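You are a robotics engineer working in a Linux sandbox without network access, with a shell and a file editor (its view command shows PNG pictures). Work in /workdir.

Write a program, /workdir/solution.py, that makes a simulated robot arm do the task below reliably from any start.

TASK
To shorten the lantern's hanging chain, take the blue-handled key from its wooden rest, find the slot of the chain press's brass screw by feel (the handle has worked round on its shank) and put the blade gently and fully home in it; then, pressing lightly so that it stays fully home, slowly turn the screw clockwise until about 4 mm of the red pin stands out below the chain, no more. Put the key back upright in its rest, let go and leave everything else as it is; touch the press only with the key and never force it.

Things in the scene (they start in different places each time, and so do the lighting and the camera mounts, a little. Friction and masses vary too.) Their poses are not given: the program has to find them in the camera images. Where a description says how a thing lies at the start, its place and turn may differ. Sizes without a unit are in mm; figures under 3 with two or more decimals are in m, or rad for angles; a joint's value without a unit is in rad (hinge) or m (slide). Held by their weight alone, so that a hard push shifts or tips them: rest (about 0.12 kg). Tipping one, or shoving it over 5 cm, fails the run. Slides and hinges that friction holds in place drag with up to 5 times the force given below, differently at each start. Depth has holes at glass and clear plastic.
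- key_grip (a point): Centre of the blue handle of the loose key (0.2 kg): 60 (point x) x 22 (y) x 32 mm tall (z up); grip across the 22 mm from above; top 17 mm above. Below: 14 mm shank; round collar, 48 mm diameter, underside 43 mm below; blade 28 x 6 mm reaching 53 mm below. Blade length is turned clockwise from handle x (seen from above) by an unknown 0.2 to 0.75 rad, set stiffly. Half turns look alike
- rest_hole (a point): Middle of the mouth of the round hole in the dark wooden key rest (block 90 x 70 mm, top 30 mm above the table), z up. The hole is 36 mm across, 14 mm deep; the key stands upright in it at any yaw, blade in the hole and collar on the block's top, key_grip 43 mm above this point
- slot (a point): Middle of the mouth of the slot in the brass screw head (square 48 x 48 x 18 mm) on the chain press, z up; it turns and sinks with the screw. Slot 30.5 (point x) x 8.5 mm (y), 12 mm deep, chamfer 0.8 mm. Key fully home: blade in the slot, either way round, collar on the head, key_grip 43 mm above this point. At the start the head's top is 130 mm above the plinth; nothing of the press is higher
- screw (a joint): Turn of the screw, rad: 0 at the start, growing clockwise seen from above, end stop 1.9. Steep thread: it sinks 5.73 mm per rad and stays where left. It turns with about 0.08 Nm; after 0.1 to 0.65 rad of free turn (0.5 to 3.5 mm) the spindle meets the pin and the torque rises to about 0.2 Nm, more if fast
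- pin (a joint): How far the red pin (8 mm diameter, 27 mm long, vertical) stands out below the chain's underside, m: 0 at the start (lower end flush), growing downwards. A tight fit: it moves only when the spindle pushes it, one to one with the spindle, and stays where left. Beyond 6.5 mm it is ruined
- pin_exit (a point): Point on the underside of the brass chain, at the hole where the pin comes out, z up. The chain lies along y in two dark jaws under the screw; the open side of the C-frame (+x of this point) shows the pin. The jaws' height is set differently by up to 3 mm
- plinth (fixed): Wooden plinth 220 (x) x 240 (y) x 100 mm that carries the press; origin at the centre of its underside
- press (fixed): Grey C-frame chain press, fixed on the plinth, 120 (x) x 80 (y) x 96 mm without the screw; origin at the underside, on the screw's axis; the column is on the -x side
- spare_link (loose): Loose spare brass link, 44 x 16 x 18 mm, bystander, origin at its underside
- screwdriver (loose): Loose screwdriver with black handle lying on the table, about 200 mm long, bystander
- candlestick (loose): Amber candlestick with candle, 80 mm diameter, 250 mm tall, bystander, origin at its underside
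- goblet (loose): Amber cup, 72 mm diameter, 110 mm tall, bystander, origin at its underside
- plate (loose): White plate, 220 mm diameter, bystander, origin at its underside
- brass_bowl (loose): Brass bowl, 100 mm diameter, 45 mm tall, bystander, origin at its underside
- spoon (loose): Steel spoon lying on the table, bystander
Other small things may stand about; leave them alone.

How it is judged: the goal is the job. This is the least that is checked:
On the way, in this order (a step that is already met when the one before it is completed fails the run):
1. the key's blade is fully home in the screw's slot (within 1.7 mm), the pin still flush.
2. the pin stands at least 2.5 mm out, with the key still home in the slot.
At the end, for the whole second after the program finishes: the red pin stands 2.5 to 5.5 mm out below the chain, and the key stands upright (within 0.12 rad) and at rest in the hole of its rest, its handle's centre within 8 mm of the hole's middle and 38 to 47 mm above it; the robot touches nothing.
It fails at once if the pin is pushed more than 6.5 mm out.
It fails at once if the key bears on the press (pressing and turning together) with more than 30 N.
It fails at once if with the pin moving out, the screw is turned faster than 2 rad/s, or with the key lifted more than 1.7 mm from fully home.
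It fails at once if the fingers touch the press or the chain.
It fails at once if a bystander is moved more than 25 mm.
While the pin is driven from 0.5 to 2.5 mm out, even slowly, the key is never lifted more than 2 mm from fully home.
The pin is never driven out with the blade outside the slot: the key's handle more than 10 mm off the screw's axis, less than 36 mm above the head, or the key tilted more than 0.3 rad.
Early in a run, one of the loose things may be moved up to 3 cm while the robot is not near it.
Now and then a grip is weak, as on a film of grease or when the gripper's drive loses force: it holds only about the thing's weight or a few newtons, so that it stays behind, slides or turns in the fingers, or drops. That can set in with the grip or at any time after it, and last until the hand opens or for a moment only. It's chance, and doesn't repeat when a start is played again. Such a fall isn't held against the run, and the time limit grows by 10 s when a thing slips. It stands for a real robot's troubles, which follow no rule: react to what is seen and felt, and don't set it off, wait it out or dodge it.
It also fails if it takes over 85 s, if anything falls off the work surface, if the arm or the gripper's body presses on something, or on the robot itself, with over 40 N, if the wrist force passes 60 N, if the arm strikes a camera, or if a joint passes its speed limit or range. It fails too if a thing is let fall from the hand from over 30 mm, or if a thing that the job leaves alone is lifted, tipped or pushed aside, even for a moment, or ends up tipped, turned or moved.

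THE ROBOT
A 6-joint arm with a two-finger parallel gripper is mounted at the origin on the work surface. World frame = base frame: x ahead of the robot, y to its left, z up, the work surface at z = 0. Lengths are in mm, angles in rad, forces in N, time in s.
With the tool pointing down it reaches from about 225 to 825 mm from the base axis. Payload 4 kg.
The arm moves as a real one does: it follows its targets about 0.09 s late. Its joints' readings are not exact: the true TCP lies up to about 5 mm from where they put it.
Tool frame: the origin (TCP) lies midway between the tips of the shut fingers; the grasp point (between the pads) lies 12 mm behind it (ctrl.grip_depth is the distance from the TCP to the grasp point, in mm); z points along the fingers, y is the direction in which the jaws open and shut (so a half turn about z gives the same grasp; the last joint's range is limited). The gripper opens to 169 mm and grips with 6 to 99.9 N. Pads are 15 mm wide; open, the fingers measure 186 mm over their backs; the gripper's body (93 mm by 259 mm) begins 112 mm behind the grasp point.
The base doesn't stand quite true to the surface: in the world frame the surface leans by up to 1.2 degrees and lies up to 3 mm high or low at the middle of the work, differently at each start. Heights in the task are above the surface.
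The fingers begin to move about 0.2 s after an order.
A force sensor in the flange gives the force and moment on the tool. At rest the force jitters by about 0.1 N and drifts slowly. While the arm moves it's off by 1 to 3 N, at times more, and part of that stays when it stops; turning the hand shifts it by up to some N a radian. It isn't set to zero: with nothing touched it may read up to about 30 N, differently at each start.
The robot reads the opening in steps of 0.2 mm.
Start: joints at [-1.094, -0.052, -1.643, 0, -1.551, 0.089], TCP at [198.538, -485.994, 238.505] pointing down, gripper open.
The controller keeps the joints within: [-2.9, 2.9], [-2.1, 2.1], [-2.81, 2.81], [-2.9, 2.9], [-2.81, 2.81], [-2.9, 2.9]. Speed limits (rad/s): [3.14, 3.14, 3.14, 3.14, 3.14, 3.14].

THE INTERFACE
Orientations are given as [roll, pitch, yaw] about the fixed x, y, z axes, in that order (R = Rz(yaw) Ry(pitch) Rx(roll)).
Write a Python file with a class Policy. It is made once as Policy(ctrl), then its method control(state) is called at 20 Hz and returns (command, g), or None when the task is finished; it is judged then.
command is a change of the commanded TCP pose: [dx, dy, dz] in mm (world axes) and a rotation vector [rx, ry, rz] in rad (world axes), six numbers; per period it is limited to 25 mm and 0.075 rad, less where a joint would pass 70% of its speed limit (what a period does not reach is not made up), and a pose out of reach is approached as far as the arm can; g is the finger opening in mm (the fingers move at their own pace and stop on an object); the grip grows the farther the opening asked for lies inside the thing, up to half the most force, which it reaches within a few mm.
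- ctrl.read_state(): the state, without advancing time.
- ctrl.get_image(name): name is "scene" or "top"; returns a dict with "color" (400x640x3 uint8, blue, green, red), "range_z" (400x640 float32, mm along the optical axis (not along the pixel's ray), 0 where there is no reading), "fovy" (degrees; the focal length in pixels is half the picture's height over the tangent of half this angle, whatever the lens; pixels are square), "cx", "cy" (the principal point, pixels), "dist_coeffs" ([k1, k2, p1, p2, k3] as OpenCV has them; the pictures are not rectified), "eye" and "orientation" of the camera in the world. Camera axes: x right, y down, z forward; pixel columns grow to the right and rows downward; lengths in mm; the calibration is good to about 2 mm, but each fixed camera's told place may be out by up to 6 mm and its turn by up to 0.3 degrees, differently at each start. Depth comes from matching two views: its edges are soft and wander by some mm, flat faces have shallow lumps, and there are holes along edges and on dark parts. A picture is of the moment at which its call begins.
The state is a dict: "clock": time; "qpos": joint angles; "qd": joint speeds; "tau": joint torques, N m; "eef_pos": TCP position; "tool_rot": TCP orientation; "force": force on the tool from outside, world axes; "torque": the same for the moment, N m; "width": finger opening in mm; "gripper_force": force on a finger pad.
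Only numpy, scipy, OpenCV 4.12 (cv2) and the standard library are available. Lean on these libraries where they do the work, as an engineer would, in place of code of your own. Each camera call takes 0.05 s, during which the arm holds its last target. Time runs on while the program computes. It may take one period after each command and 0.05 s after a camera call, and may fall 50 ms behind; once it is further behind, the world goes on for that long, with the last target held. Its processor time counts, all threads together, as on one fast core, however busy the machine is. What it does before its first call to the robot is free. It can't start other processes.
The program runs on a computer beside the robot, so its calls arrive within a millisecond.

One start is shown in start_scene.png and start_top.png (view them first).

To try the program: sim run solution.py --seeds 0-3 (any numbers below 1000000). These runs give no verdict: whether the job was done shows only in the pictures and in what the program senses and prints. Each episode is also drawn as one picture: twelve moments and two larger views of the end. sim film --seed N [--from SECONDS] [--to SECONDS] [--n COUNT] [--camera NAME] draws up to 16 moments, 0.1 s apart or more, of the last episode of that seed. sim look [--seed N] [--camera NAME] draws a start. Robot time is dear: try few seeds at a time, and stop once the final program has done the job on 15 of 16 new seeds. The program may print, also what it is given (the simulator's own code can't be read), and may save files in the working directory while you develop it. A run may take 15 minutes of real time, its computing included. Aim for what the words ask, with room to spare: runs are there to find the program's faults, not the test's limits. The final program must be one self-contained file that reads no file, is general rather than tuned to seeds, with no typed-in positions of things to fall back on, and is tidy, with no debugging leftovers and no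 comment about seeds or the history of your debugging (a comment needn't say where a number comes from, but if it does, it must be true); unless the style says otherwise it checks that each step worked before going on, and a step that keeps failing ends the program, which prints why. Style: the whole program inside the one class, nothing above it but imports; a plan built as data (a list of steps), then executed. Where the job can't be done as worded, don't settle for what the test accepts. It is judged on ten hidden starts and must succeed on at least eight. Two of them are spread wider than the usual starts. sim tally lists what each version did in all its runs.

View /workdir/start_scene.png

View /workdir/start_top.png

```bash
cd /workdir; ls -la; sim --help; sim run --help; sim film --help; sim look --help; nproc; python3 -V
```

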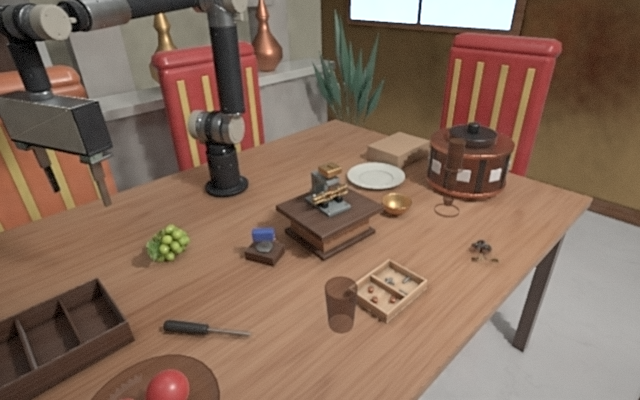

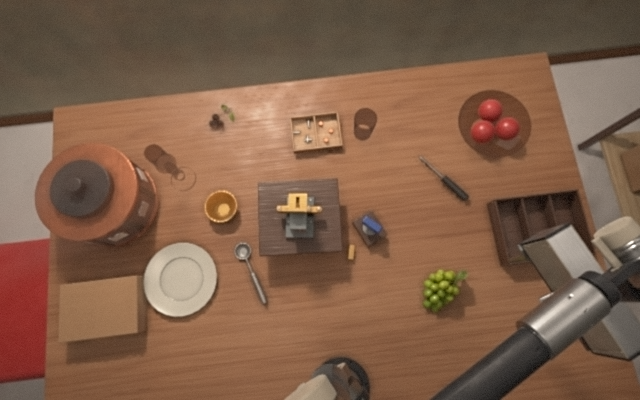

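```text
total 704
drwxr-xr-x  3 agent agent   4096 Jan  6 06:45 .
drwxr-xr-x 23 root  root    4096 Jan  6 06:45 ..
drwxr-xr-x  2 agent agent   4096 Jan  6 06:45 pics
-rw-r--r--  1 agent agent 363301 Jan  1  1970 start_scene.png
-rw-r--r--  1 agent agent 341827 Jan  1  1970 start_top.png
usage: sim [-h] {run,look,film,tally} ...

positional arguments:
  {run,look,film,tally}

options:
  -h, --help            show this help message and exit
usage: sim run [-h] [--seeds SEEDS] [--film] program

positional arguments:
  program

options:
  -h, --help     show this help message and exit
  --seeds SEEDS
  --film
usage: sim film [-h] [--seed SEED] [--from START] [--to STOP] [--n N]
                [--camera CAMERA]

options:
  -h, --help       show this help message and exit
  --seed SEED
  --from START
  --to STOP
  --n N
  --camera CAMERA
usage: sim look [-h] [--seed SEED] [--camera CAMERA]

options:
  -h, --help       show this help message and exit
  --seed SEED
  --camera CAMERA
4
Python 3.13.15
```

```bash
cd /workdir; mkdir -p data; cat > grab.py <<'E'
import numpy as np, pickle, time, os
class Policy:
    def __init__(s, ctrl):
        s.c=ctrl
        d={'state':ctrl.read_state()}
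        for n in ('scene','top'):
            d[n]=[ctrl.get_image(n) for _ in range(5)]
        k=len(os.listdir('/workdir/data'))
        pickle.dump(d,open(f'/workdir/data/g{k}_{os.getpid()}.pkl','wb'))
        print(k,os.getpid(),d['state'],[a for a in dir(ctrl) if a[0]!='_'],ctrl.grip_depth)
        for n in ('scene','top'):
            print({k:v for k,v in d[n][0].items() if k not in('color','range_z')})
    def control(s,st): return None
E
sim run grab.py --seeds 0-7; ls data pics
```

```text
seed 0: ran (1.8 s)
  peaks (forces smoothed over 0.04 s; joint_speed as a share of its limit): {'wrist_N': 0.03, 'joint_speed': 0.0}
  printed:
    2 879 {'clock': 0.0, 'qpos': array([-1.09273655, -0.05005567, -1.64325639,  0.00348854, -1.55259975,
            0.0884569 ]), 'qd': array([ 3.65409548e-04, -2.37005926e-04, -1.02578725e-05, -4.47590341e-04,
           -5.68007009e-04, -2.72654721e-05]), 'tau': array([  0.04859451, -19.97385509,  26.77014631,  -1.38725325,
             0.05278648,   0.03086015]), 'eef_pos': array([ 200.1470881 , -484.46901923,  237.01707951]), 'tool_rot': array([-3.13849033,  0.00449958, -1.18125728]), 'force': array([  5.83771284,  10.91160403, -18.25725797]), 'torque': array([ 0.35373876, -0.01976857,  0.1028133 ]), 'gripper_force': 0.0, 'width': 169.09199999999998} ['MotionError', 'get_image', 'grip_depth', 'read_state'] 11.5
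    {'fovy': 53.97030166966028, 'cx': 320.1800726856566, 'cy': 194.98690934822346, 'dist_coeffs': array([0.01507997, 0.        , 0.        , 0.        , 0.        ]), 'eye': array([1205.05795625, -650.25401323,  731.13205243]), 'orientation': array([-2.11107876, -0.0103494 ,  0.82614484])}
    {'fovy': 51.93926941268344, 'cx': 320.4910873197419, 'cy': 202.32483822022604, 'dist_coeffs': array([0.00790766, 0.        , 0.        , 0.        , 0.        ]), 'eye': array([ 257.00006655,  -12.32162935, 1267.86941879]), 'orientation': array([-2.92102134,  0.01334381, -1.59536491])}
seed 1: ran (1.8 s)
  peaks (forces smoothed over 0.04 s; joint_speed as a share of its limit): {'wrist_N': 0.02, 'joint_speed': 0.0}
  printed:
    1 883 {'clock': 0.0, 'qpos': array([-1.09568304, -0.05251995, -1.64531437,  0.00358892, -1.55259409,
            0.08903791]), 'qd': array([-1.28789442e-04, -6.38997041e-05, -5.29760936e-04,  1.81208088e-04,
            2.70781798e-04,  3.84701352e-04]), 'tau': array([  0.37445788, -24.29693417,  22.24578319,  -1.34438167,
             0.11192169,   0.09330492]), 'eef_pos': array([ 198.37154655, -484.29584406,  237.18101829]), 'tool_rot': array([-3.13835633,  0.00409998, -1.18478645]), 'force': array([  1.5396932 , -10.62229259,  -4.71381513]), 'torque': array([0.03879935, 0.00913425, 0.01442594]), 'gripper_force': 0.0, 'width': 169.09199999999998} ['MotionError', 'get_image', 'grip_depth', 'read_state'] 11.5
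    {'fovy': 53.97030166966028, 'cx': 320.1800726856566, 'cy': 194.98690934822346, 'dist_coeffs': array([0.01507997, 0.        , 0.        , 0.        , 0.        ]), 'eye': array([1219.47720975, -664.98432499,  687.96745149]), 'orientation': array([-2.07380844,  0.00569032,  0.8099359 ])}
    {'fovy': 51.93926941268344, 'cx': 320.4910873197419, 'cy': 202.32483822022604, 'dist_coeffs': array([0.00790766, 0.        , 0.        , 0.        , 0.        ]), 'eye': array([ 259.52318889,   13.45978842, 1291.01524998]), 'orientation': array([-2.9302758 ,  0.00684698, -1.6102763 ])}
seed 2: ran (1.8 s)
  peaks (forces smoothed over 0.04 s; joint_speed as a share of its limit): {'wrist_N': 0.03, 'joint_speed': 0.0}
  printed:
    3 882 {'clock': 0.0, 'qpos': array([-1.09268913, -0.0525185 , -1.64326401,  0.00345412, -1.55261251,
            0.08759835]), 'qd': array([ 3.83914354e-05, -3.45454651e-04,  1.07424432e-03,  5.70560794e-04,
            8.35806031e-04, -6.87981323e-04]), 'tau': array([ -0.18109381, -24.22440951,  26.78209168,  -1.39357401,
             0.07217762,  -0.0432961 ]), 'eef_pos': array([ 200.1505276 , -484.45109922,  238.30087682]), 'tool_rot': array([-3.13830691e+00,  2.06084009e-03, -1.18034994e+00]), 'force': array([ -0.43922862,  -3.86692314, -15.72641781]), 'torque': array([ 0.0982941 , -0.23365111,  0.0567906 ]), 'gripper_force': 0.0, 'width': 169.09199999999998} ['MotionError', 'get_image', 'grip_depth', 'read_state'] 11.5
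    {'fovy': 53.97030166966028, 'cx': 320.1800726856566, 'cy': 194.98690934822346, 'dist_coeffs': array([0.01507997, 0.        , 0.        , 0.        , 0.        ]), 'eye': array([1220.97706452, -644.48309356,  713.78066448]), 'orientation': array([-2.10940149,  0.01034391,  0.83242007])}
    {'fovy': 51.93926941268344, 'cx': 320.4910873197419, 'cy': 202.32483822022604, 'dist_coeffs': array([0.00790766, 0.        , 0.        , 0.        , 0.        ]), 'eye': array([ 244.88463147,   10.57680674, 1292.51730166]), 'orientation': array([-2.91447489,  0.01136225, -1.67203451])}
seed 3: ran (1.8 s)
  peaks (forces smoothed over 0.04 s; joint_speed as a share of its limit): {'wrist_N': 0.04, 'joint_speed': 0.0}
  printed:
    0 880 {'clock': 0.0, 'qpos': array([-1.09263033, -0.05001302, -1.64327483,  0.00350304, -1.55144167,
            0.08709062]), 'qd': array([-0.00037266,  0.00040454,  0.00074406,  0.00047341, -0.00034736,
           -0.00051825]), 'tau': array([-5.10445796e-01, -2.06899382e+01,  2.66844151e+01, -1.38276837e+00,
            1.91403537e-02, -9.29800673e-03]), 'eef_pos': array([ 200.40866467, -484.84089603,  236.98238958]), 'tool_rot': array([-3.13837434,  0.00340378, -1.17978872]), 'force': array([5.21720651, 0.13474353, 0.79137958]), 'torque': array([-0.01607116, -0.06596407,  0.05144352]), 'gripper_force': 0.0, 'width': 169.09199999999998} ['MotionError', 'get_image', 'grip_depth', 'read_state'] 11.5
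    {'fovy': 53.97030166966028, 'cx': 320.1800726856566, 'cy': 194.98690934822346, 'dist_coeffs': array([0.01507997, 0.        , 0.        , 0.        , 0.        ]), 'eye': array([1208.9016466 , -655.54049201,  731.10054307]), 'orientation': array([-2.12743639, -0.01205399,  0.83077664])}
    {'fovy': 51.93926941268344, 'cx': 320.4910873197419, 'cy': 202.32483822022604, 'dist_coeffs': array([0.00790766, 0.        , 0.        , 0.        , 0.        ]), 'eye': array([ 237.92888196,    5.10145559, 1285.24272393]), 'orientation': array([-2.92738367,  0.01109562, -1.54763284])}
seed 4: ran (1.8 s)
  peaks (forces smoothed over 0.04 s; joint_speed as a share of its limit): {'wrist_N': 0.02, 'joint_speed': 0.0}
  printed:
    5 2735 {'clock': 0.0, 'qpos': array([-1.09567632, -0.05002604, -1.64326846,  0.00362492, -1.55258603,
            0.08899342]), 'qd': array([-1.13718722e-04,  2.16936671e-04,  5.15403556e-04, -5.04769497e-04,
           -8.42029213e-04, -7.93865936e-06]), 'tau': array([ 2.94741965e-01, -2.04315627e+01,  2.67134609e+01, -1.34922838e+00,
           -3.32937844e-02, -2.90093573e-03]), 'eef_pos': array([ 198.76965058, -485.03127002,  236.9880494 ]), 'tool_rot': array([-3.13835942,  0.00454124, -1.18473609]), 'force': array([-13.16105184,  -1.24242098,  -3.89959507]), 'torque': array([-0.05985501,  0.36079795,  0.1102287 ]), 'gripper_force': 0.0, 'width': 169.09199999999998} ['MotionError', 'get_image', 'grip_depth', 'read_state'] 11.5
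    {'fovy': 53.97030166966028, 'cx': 320.1800726856566, 'cy': 194.98690934822346, 'dist_coeffs': array([0.01507997, 0.        , 0.        , 0.        , 0.        ]), 'eye': array([1228.4849864 , -623.81661496,  719.83795602]), 'orientation': array([-2.08766191,  0.02370497,  0.83849078])}
    {'fovy': 51.93926941268344, 'cx': 320.4910873197419, 'cy': 202.32483822022604, 'dist_coeffs': array([0.00790766, 0.        , 0.        , 0.        , 0.        ]), 'eye': array([ 255.89168667,    4.2754118 , 1294.02881565]), 'orientation': array([-2.92221061, -0.00444666, -1.48582311])}
seed 5: ran (1.8 s)
  peaks (forces smoothed over 0.04 s; joint_speed as a share of its limit): {'wrist_N': 0.04, 'joint_speed': 0.0}
  printed:
    6 2738 {'clock': 0.0, 'qpos': array([-1.09271365, -0.05253084, -1.64327077,  0.0034445 , -1.55262441,
            0.08780392]), 'qd': array([ 0.00039842,  0.0005564 , -0.00068167, -0.00057585,  0.00056044,
            0.00012033]), 'tau': array([-1.36270247e-01, -2.42359546e+01,  2.67254559e+01, -1.33319773e+00,
            2.63474826e-02,  3.42015372e-02]), 'eef_pos': array([ 200.13189208, -484.4511551 ,  238.30414829]), 'tool_rot': array([-3.13831747e+00,  2.06696451e-03, -1.18057982e+00]), 'force': array([  2.36860627, -12.78753694,  -2.54675484]), 'torque': array([-0.88761783, -0.09361372, -0.37107502]), 'gripper_force': 0.0, 'width': 169.09199999999998} ['MotionError', 'get_image', 'grip_depth', 'read_state'] 11.5
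    {'fovy': 53.97030166966028, 'cx': 320.1800726856566, 'cy': 194.98690934822346, 'dist_coeffs': array([0.01507997, 0.        , 0.        , 0.        , 0.        ]), 'eye': array([1211.49947225, -667.31827226,  710.71538769]), 'orientation': array([-2.09227181, -0.02850683,  0.82310822])}
    {'fovy': 51.93926941268344, 'cx': 320.4910873197419, 'cy': 202.32483822022604, 'dist_coeffs': array([0.00790766, 0.        , 0.        , 0.        , 0.        ]), 'eye': array([ 250.40847682,    1.35562399, 1276.01217452]), 'orientation': array([-2.92632978,  0.02017874, -1.67351671])}
seed 6: ran (1.8 s)
  peaks (forces smoothed over 0.04 s; joint_speed as a share of its limit): {'wrist_N': 0.02, 'joint_speed': 0.0}
  printed:
    7 2741 {'clock': 0.0, 'qpos': array([-1.09568942, -0.05253266, -1.64327151,  0.00359617, -1.55261495,
            0.08899915]), 'qd': array([-0.00044095,  0.0005408 ,  0.00045212, -0.00020572, -0.00029729,
            0.00029288]), 'tau': array([  0.23620501, -24.31868519,  26.77222702,  -1.28606009,
             0.11576255,   0.02918984]), 'eef_pos': array([ 198.74365407, -485.02028863,  238.29691698]), 'tool_rot': array([-3.13816797e+00,  2.07386589e-03, -1.18475357e+00]), 'force': array([-5.56846896, 14.61852401,  1.60180379]), 'torque': array([ 0.45424353,  0.20927423, -0.43361207]), 'gripper_force': 0.0, 'width': 169.09199999999998} ['MotionError', 'get_image', 'grip_depth', 'read_state'] 11.5
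    {'fovy': 53.97030166966028, 'cx': 320.1800726856566, 'cy': 194.98690934822346, 'dist_coeffs': array([0.01507997, 0.        , 0.        , 0.        , 0.        ]), 'eye': array([1217.06999583, -652.12265933,  718.98226766]), 'orientation': array([-2.09455045,  0.00224331,  0.81683078])}
    {'fovy': 51.93926941268344, 'cx': 320.4910873197419, 'cy': 202.32483822022604, 'dist_coeffs': array([0.00790766, 0.        , 0.        , 0.        , 0.        ]), 'eye': array([ 295.08326942,   -7.12026374, 1284.4767118 ]), 'orientation': array([-2.95086692e+00, -3.91530153e-04, -1.54848318e+00])}
seed 7: ran (1.8 s)
  peaks (forces smoothed over 0.04 s; joint_speed as a share of its limit): {'wrist_N': 0.02, 'joint_speed': 0.0}
  printed:
    4 2744 {'clock': 0.0, 'qpos': array([-1.09266716, -0.05003919, -1.64327405,  0.00346065, -1.55259463,
            0.08714132]), 'qd': array([-2.97333763e-04,  7.88313904e-05,  4.68719543e-04,  1.30977061e-04,
            1.07563454e-03, -5.12369865e-04]), 'tau': array([-3.79856130e-01, -2.01097988e+01,  2.67078378e+01, -1.28113373e+00,
            9.00855154e-03, -8.77835628e-02]), 'eef_pos': array([ 200.16869227, -484.45566937,  237.00031531]), 'tool_rot': array([-3.13851472,  0.00452198, -1.17987184]), 'force': array([  3.09160101, -10.24845102,   1.09813273]), 'torque': array([-0.22762249, -0.08853081, -0.11672107]), 'gripper_force': 0.0, 'width': 169.09199999999998} ['MotionError', 'get_image', 'grip_depth', 'read_state'] 11.5
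    {'fovy': 53.97030166966028, 'cx': 320.1800726856566, 'cy': 194.98690934822346, 'dist_coeffs': array([0.01507997, 0.        , 0.        , 0.        , 0.        ]), 'eye': array([1190.58299287, -668.84694051,  695.10721349]), 'orientation': array([-2.09102143,  0.00789161,  0.79572982])}
    {'fovy': 51.93926941268344, 'cx': 320.4910873197419, 'cy': 202.32483822022604, 'dist_coeffs': array([0.00790766, 0.        , 0.        , 0.        , 0.        ]), 'eye': array([ 225.3711975 ,  -17.42034756, 1268.37254013]), 'orientation': array([-2.89537608,  0.00815491, -1.46733642])}
8 run
data:
g0_880.pkl
g1_883.pkl
g2_879.pkl
g3_882.pkl
g4_2744.pkl
g5_2735.pkl
g6_2738.pkl
g7_2741.pkl

pics:
```

```bash
cd /workdir/data; mv g2_879.pkl s0.pkl; mv g1_883.pkl s1.pkl; mv g3_882.pkl s2.pkl; mv g0_880.pkl s3.pkl; mv g5_2735.pkl s4.pkl; mv g6_2738.pkl s5.pkl; mv g7_2741.pkl s6.pkl; mv g4_2744.pkl s7.pkl; cd ..
cat > v1.py <<'E'
import pickle,cv2,numpy as np
for n in('top','scene'):
    ims=[pickle.load(open(f'data/s{i}.pkl','rb'))[n][0]['color'] for i in range(8)]
    cv2.imwrite(f'all_{n}.png',np.vstack([np.hstack(ims[i:i+2]) for i in range(0,8,2)]))
E
python3 v1.py; python3 -c "import matplotlib" 
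```

View /workdir/all_top.png

View /workdir/all_scene.png

```text
Traceback (most recent call last):
  File "<string>", line 1, in <module>
    import matplotlib
ModuleNotFoundError: No module named 'matplotlib'
```

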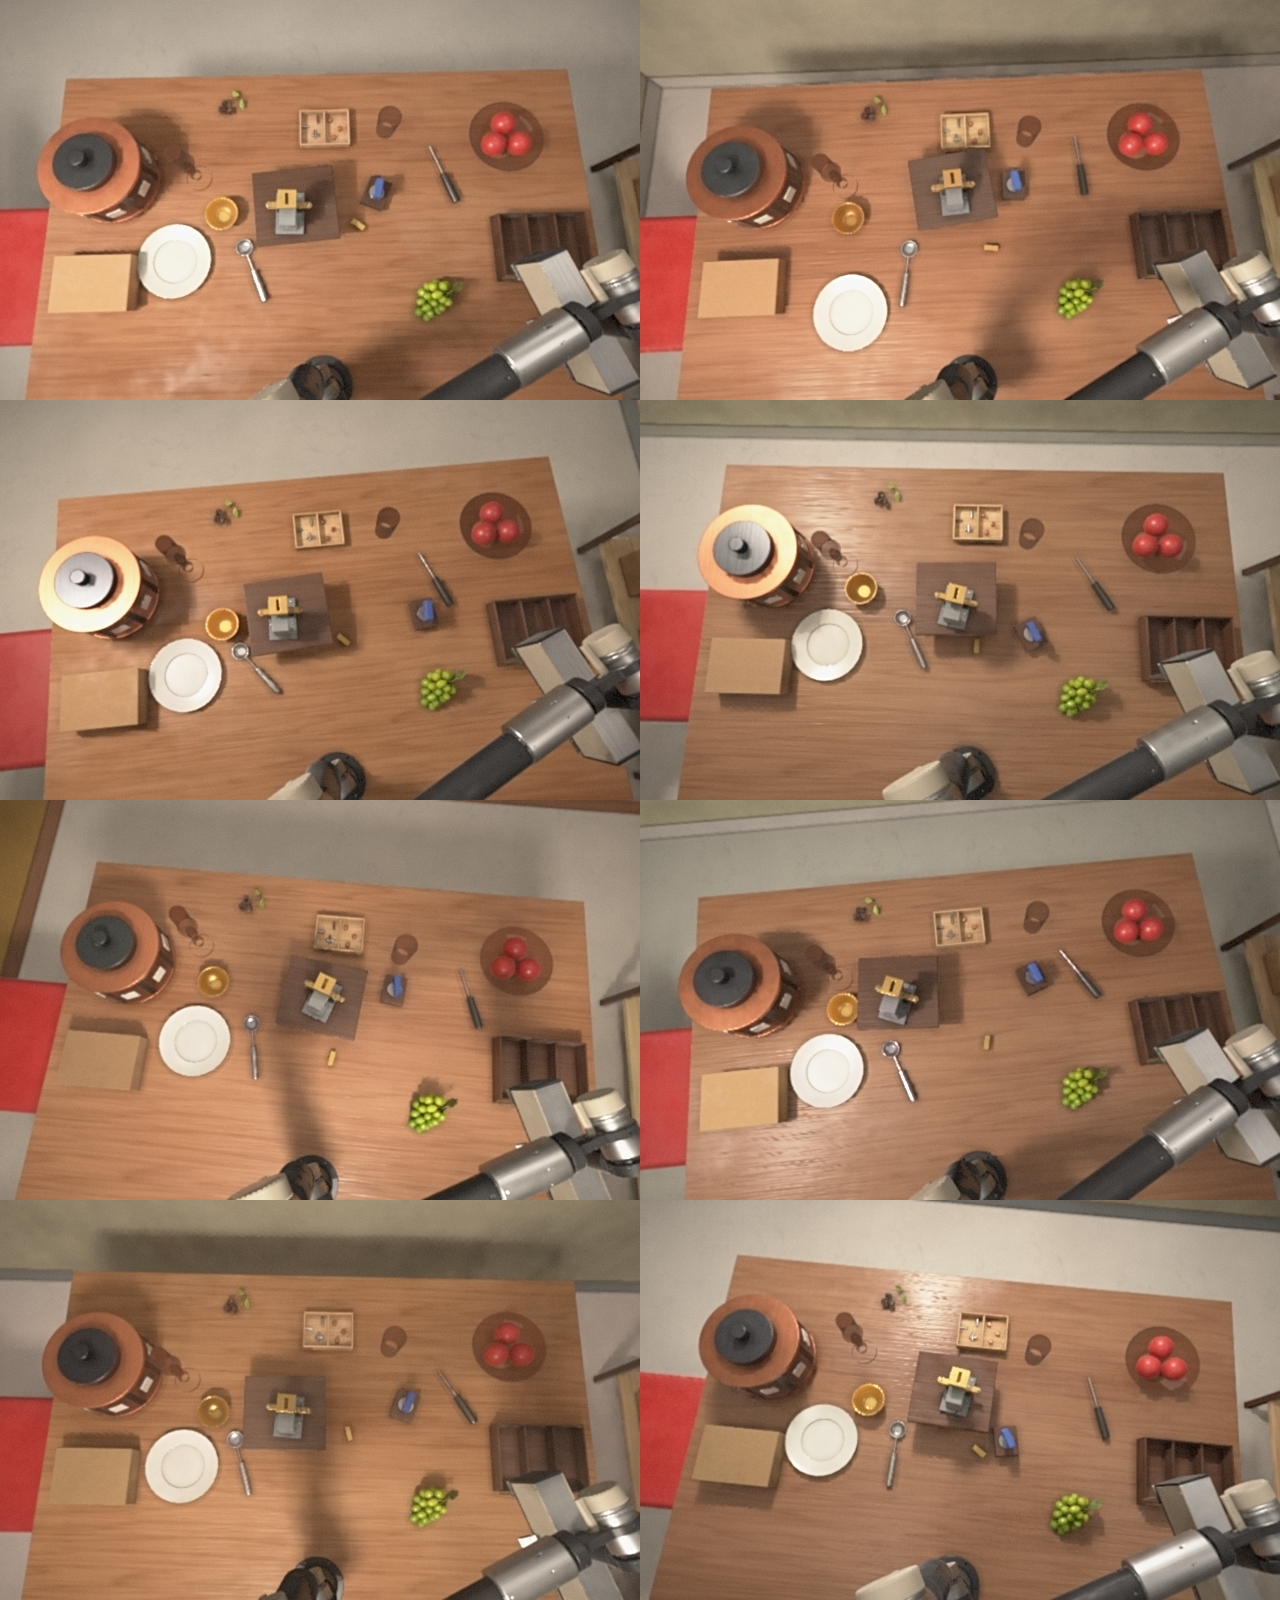

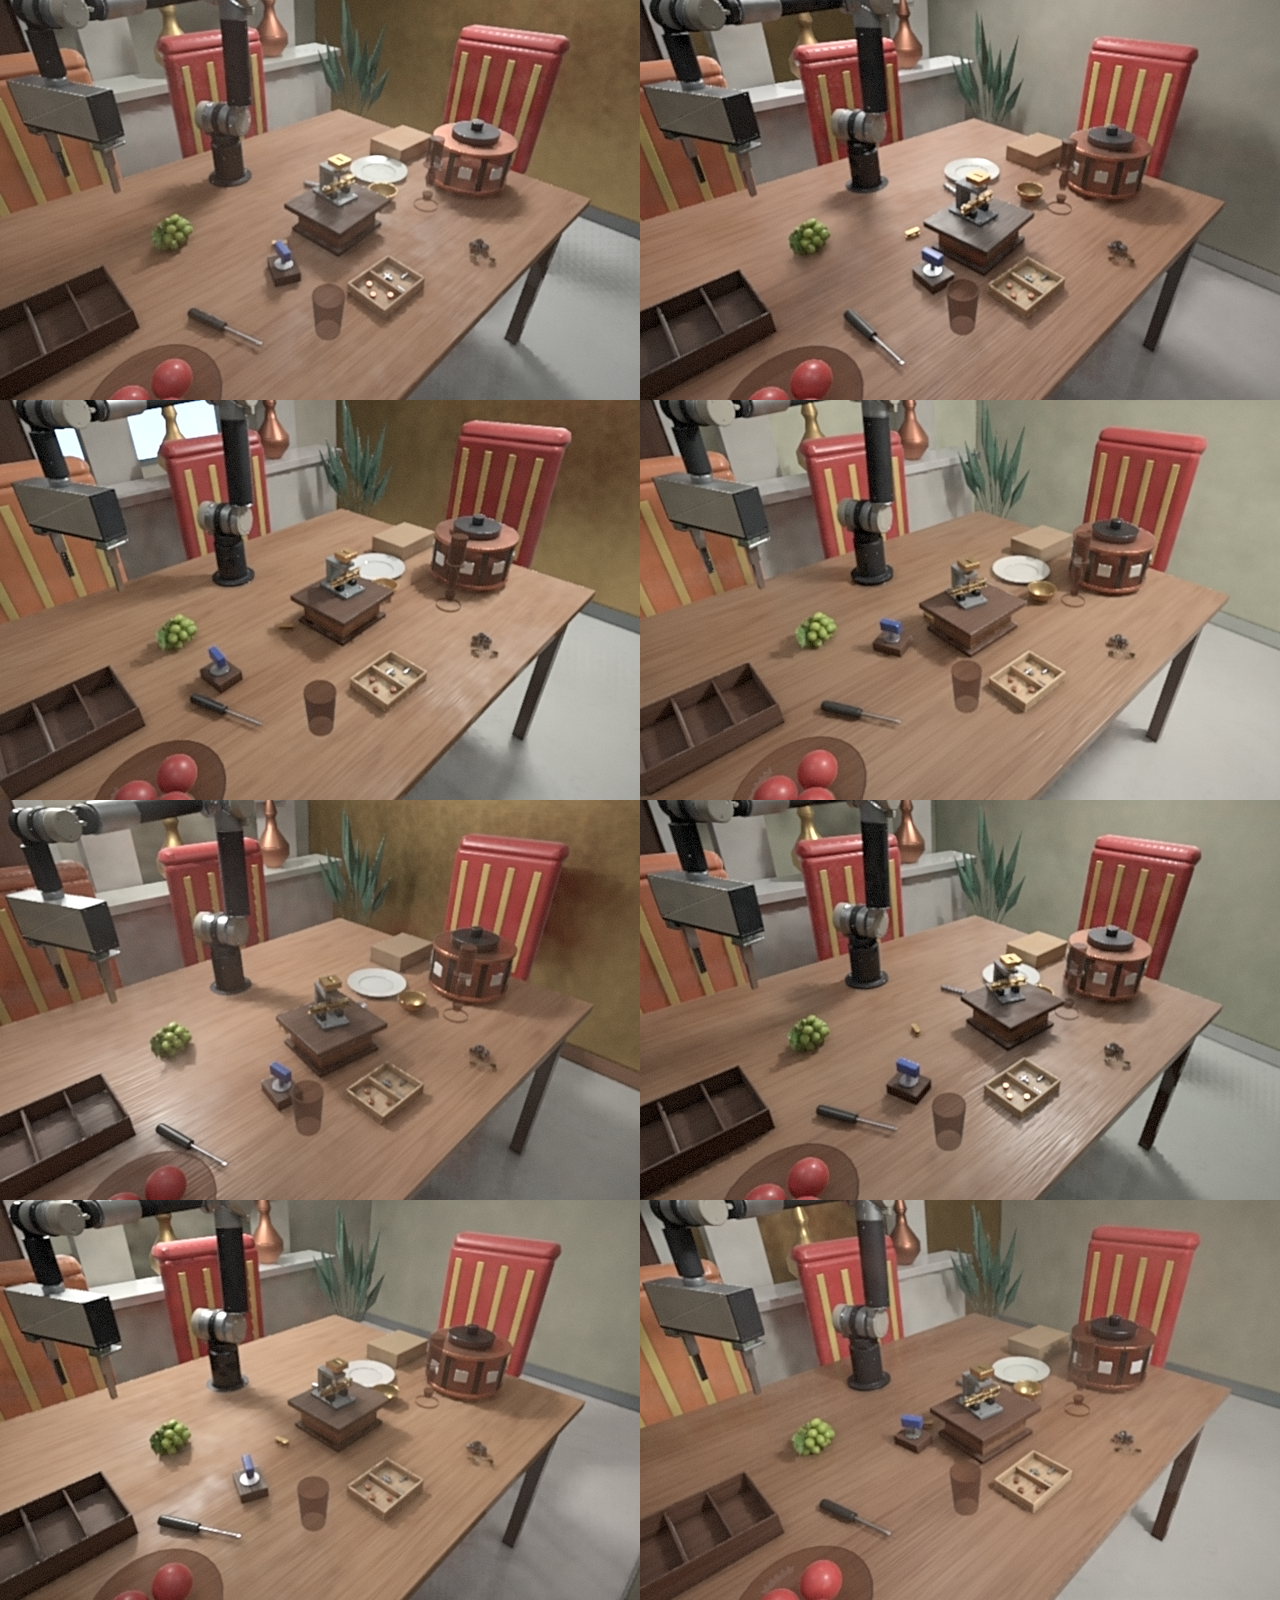

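```bash
cd /workdir; cat > lib.py <<'E'
import pickle,cv2,numpy as np
from scipy.spatial.transform import Rotation as Rot
def load(i): return pickle.load(open(f'data/s{i}.pkl','rb'))
def K(im):
    f=200/np.tan(np.radians(im['fovy'])/2); return np.array([[f,0,im['cx']],[0,f,im['cy']],[0,0,1]])
def R(im): return Rot.from_euler('xyz',im['orientation']).as_matrix()
def cloud(im,z=None):
    z=im['range_z'] if z is None else z
    u,v=np.meshgrid(np.arange(640.),np.arange(400.))
    n=cv2.undistortPoints(np.dstack([u,v]).reshape(-1,1,2),K(im),im['dist_coeffs']).reshape(400,640,2)
    P=np.dstack([n,np.ones((400,640))])*z[...,None]
    P=P@R(im).T+im['eye']; P[z==0]=np.nan; return P
def proj(im,P):
    P=np.asarray(P,float); c=(P.reshape(-1,3)-im['eye'])@R(im)
    return cv2.projectPoints(c,np.zeros(3),np.zeros(3),K(im),im['dist_coeffs'])[0].reshape(P.shape[:-1]+(2,))
def crop(img,c,h,s,interp=cv2.INTER_CUBIC):
    x,y=int(round(c[0])),int(round(c[1])); return cv2.resize(img[y-h:y+h,x-h:x+h],None,fx=s,fy=s,interpolation=interp)
E
cat > v2.py <<'E'
from lib import *
rows=[]
for i in range(8):
    d=load(i); t=d['top'][0]; P=cloud(t)
    m=(P[...,2]>215)&(P[...,2]<245)&(abs(P[...,1])<250)&(P[...,0]>350)&(P[...,0]<750)
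    h=np.median(P[m],0); c=t['color'].astype(int)
    b=(c[...,0]>c[...,2]+40)&(P[...,2]>50); k=np.median(P[b],0)
    print(i,h,m.sum(),k,b.sum(), np.std([x['color'].astype(float) for x in d['top']],0).mean(), np.median(np.std([x['range_z'] for x in d['top']],0)))
    r=[]
    for n in('top','scene'):
        im=d[n][0]; avg=np.mean([x['color'] for x in d[n]],0).astype(np.uint8)
        r.append(crop(avg,proj(im,h-[0,0,40]),32,5))
        r.append(crop(avg,proj(im,k-[0,0,30]),32,5))
        if n=='top':
            z=cv2.applyColorMap(np.clip((np.nan_to_num(P[...,2])-130)*2.2,0,255).astype(np.uint8),cv2.COLORMAP_JET)
            r.append(crop(z,proj(im,h-[0,0,40]),32,5,cv2.INTER_NEAREST))
    rows.append(np.hstack(r))
cv2.imwrite('a.png',np.vstack(rows[:4]));cv2.imwrite('b.png',np.vstack(rows[4:]))
E
python3 v2.py
```

View /workdir/a.png

View /workdir/b.png

```text
0 [499.48579217  84.6727309  234.50709529] 311 [ 561.46326289 -174.67805673   89.2306797 ] 115 1.5868534417493156 2.823739
1 [550.94131065  29.62197906 219.02554822] 131 [ 584.83440215 -159.3557027    74.14093938] 117 1.6100733903469973 2.985953
2 [489.20334918 112.36456514 230.36158434] 268 [ 466.87955118 -321.44089441   84.96877264] 99 1.6041850697266398 2.9701252
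3 [489.69628532  37.10756452 227.03855872] 258 [ 417.21771985 -193.48433109   81.3863937 ] 85 1.615180721167609 2.9101286
4 [542.80697817  15.64065011 223.62425107] 212 [ 601.4993667  -205.56310195   85.44226065] 64 1.6035916992323547 3.0350747
5 [540.75061551 175.40669541 221.94882139] 247 [ 583.73977804 -236.44952022   73.32594167] 120 1.6451708773567388 2.9146156
6 [492.06205611  87.60931278 230.13313042] 283 [ 544.53987801 -266.05287201   97.85635373] 2 1.654110094458197 2.8502383
7 [546.40013507  29.98860081 226.78995229] 225 [ 430.08119826 -125.75335928   78.33347554] 114 1.6005187007561343 2.904244
```

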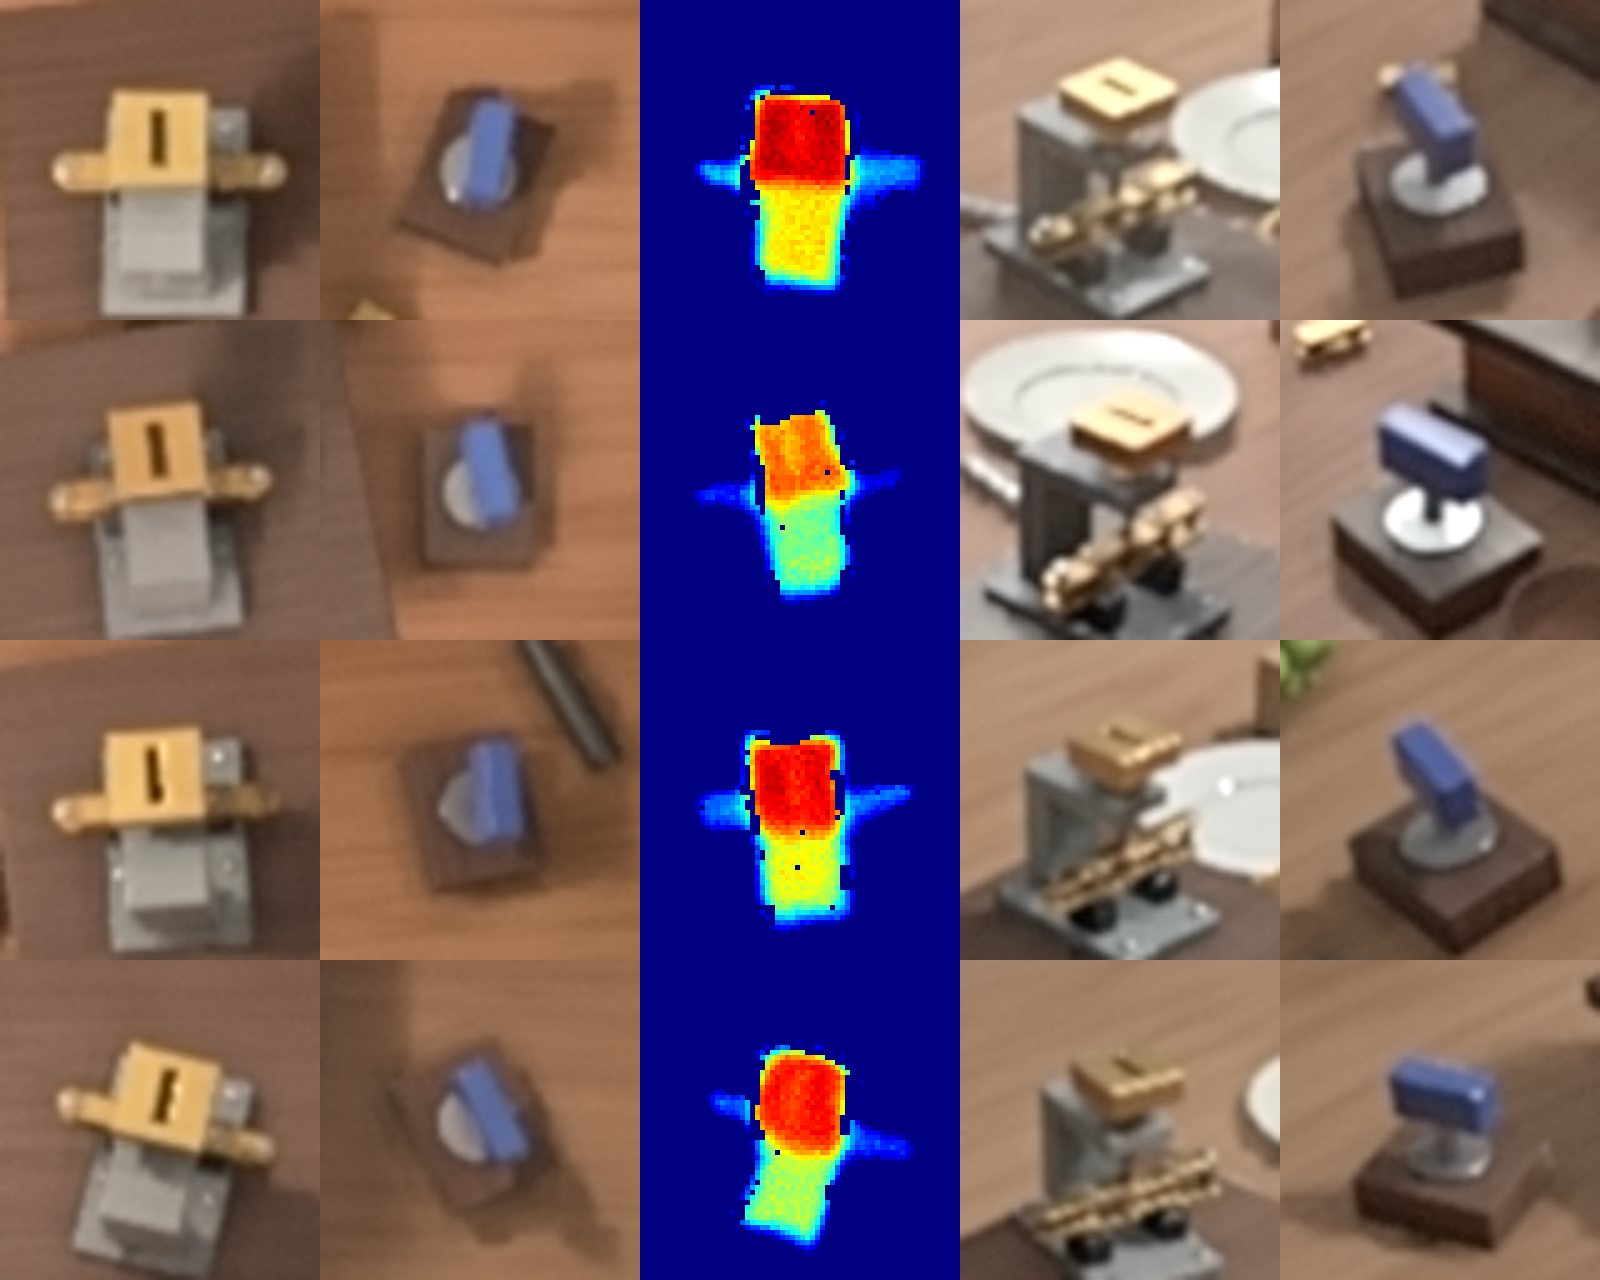

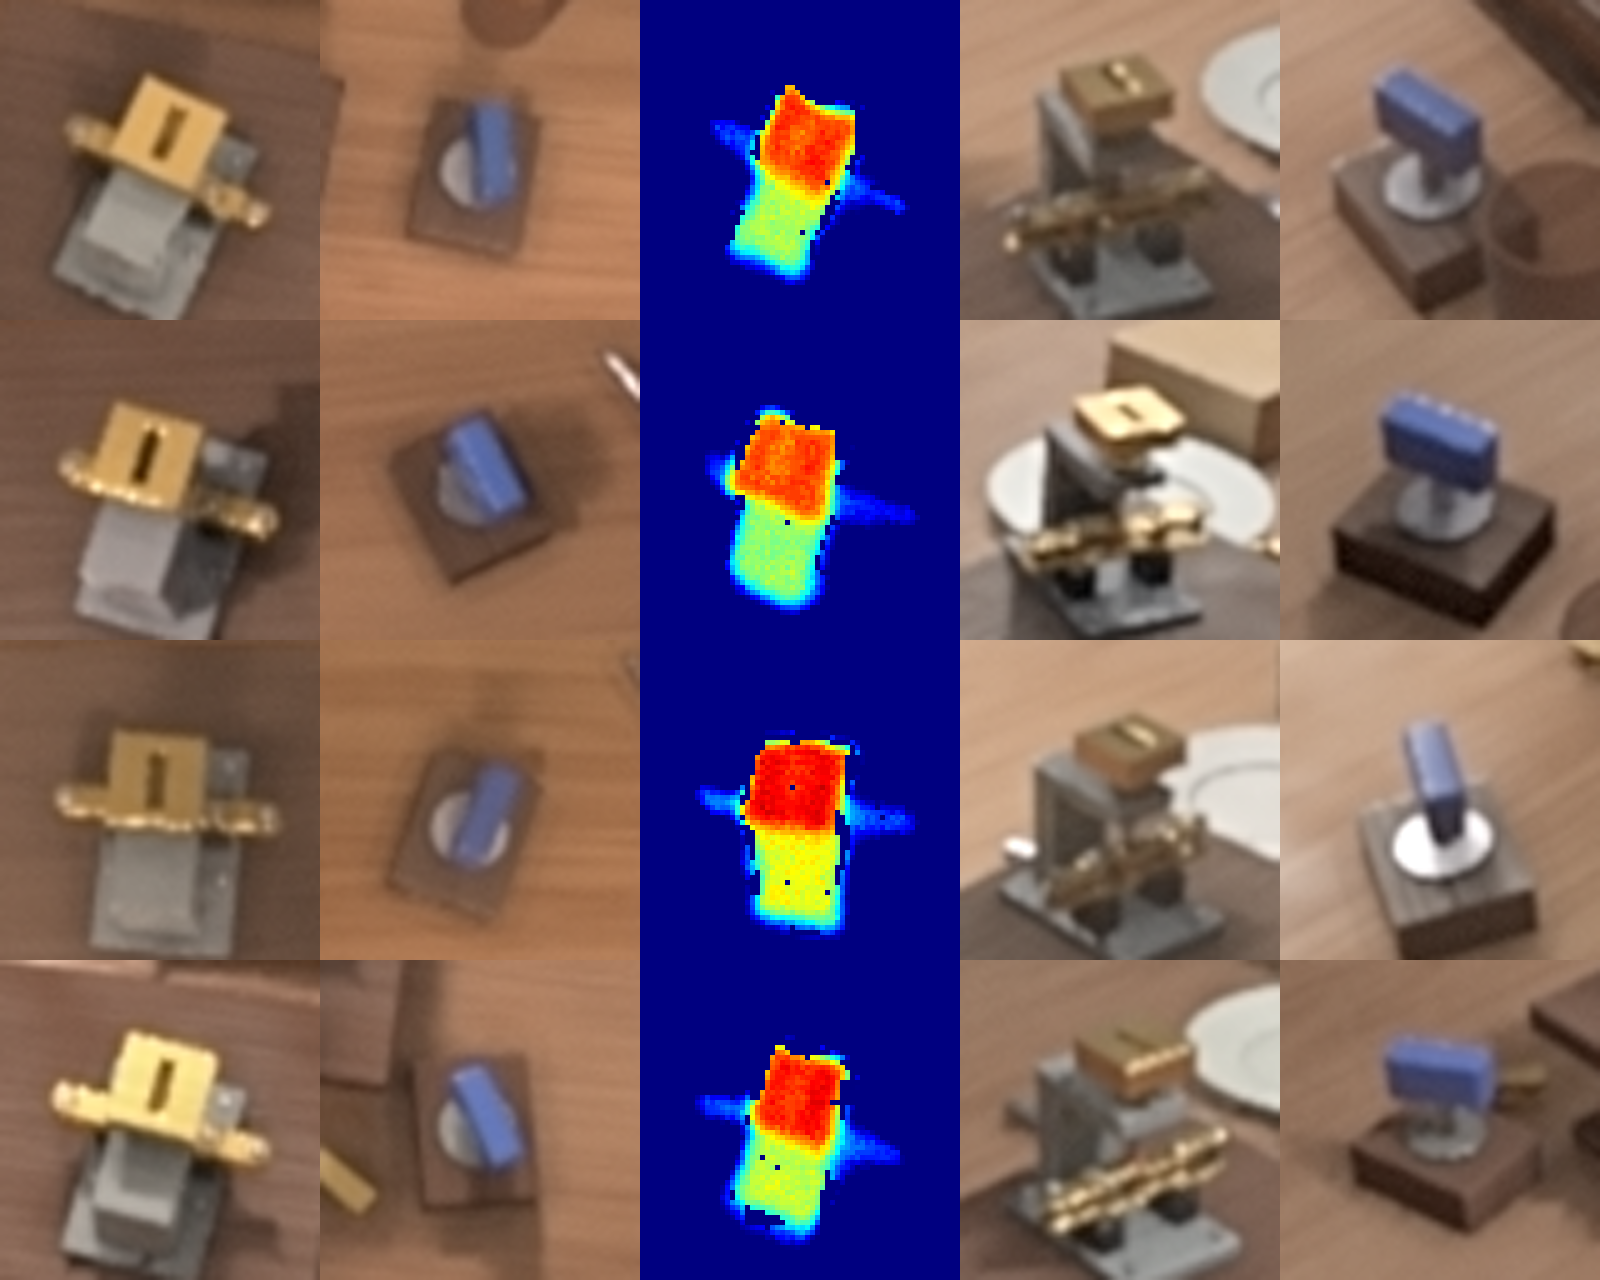

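```bash
cd /workdir; cat > v3.py <<'E'
from lib import *
for i in range(8):
    d=load(i); print(i)
    for n in('top','scene'):
        im=d[n][0]; Z=np.array([x['range_z'] for x in d[n]]); z=np.where((Z>0).all(0),Z.mean(0),0)
        P=cloud(im,z).reshape(-1,3); P=P[np.isfinite(P[:,0])]
        T=P[(abs(P[:,2])<30)&(P[:,0]>150)&(P[:,0]<850)&(abs(P[:,1])<500)]
        A=np.c_[T[:,0]-500,T[:,1],np.ones(len(T))]; m=np.ones(len(T),bool)
        for tol in(12,6,4,4):
            c=np.linalg.lstsq(A[m],T[m,2],rcond=None)[0]; m=abs(A@c-T[:,2])<tol
        h=P[:,2]-np.c_[P[:,0]-500,P[:,1],np.ones(len(P))]@c
        w=(P[:,0]>300)&(P[:,0]<750)&(abs(P[:,1]-50)<220)
        H=w&(abs(h-230)<10); pl=w&(abs(h-100)<8)
        print('  ',n,np.degrees(c[:2]).round(2),c[2].round(1),(A@c-T[:,2])[m].std().round(2),'head',P[H].mean(0).round(1),np.median(h[H]).round(1),H.sum(),'plinth',np.median(h[pl]).round(1))
E
python3 v3.py
```

```text
0
   top [-0.07  0.76] 7.9 1.87 head [500.8  82.6 235.4] 226.9 230 plinth 99.5
   scene [-0.3   0.89] 12.2 1.81 head [501.   73.9 238.9] 225.7 116 plinth 100.3
1
   top [-1.1   0.19] -9.0 1.91 head [554.6  31.7 216.4] 226.6 207 plinth 99.7
   scene [-0.93  0.01] -2.8 1.77 head [566.1  10.2 223.7] 228.3 142 plinth 100.5
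2
   top [0.34 0.87] 3.5 1.91 head [491.3 112.5 231. ] 226.0 221 plinth 100.2
   scene [0.08 1.09] 0.9 1.76 head [495.6 105.  229.4] 227.1 98 plinth 100.1
3
   top [1.09 0.13] -0.4 1.93 head [489.3  38.1 226.5] 227.4 205 plinth 99.5
   scene [1.11 0.29] -4.4 1.78 head [496.3  30.9 223.3] 228.4 125 plinth 100.5
4
   top [-0.77 -0.07] -2.3 1.86 head [542.6  15.7 223. ] 226.1 202 plinth 100.2
   scene [-0.97 -0.25] 9.8 1.77 head [552.3   3.8 236.2] 228.3 153 plinth 101.4
5
   top [-0.07  1.09] -8.4 1.9 head [540.8 175.5 221.3] 226.6 229 plinth 99.9
   scene [-0.22  0.84] -1.2 1.78 head [548.  166.8 228.2] 227.8 126 plinth 100.6
6
   top [-0.85  0.11] 3.6 1.89 head [492.6  87.5 229.1] 225.5 219 plinth 99.8
   scene [-0.73  0.32] 4.5 1.75 head [506.3  81.6 233.9] 229.7 132 plinth 100.0
7
   top [0.72 0.93] -0.2 1.86 head [548.6  30.  227.3] 226.7 204 plinth 99.5
   scene [0.3  0.92] 1.0 1.72 head [551.6  28.3 230.4] 229.6 152 plinth 101.1
```

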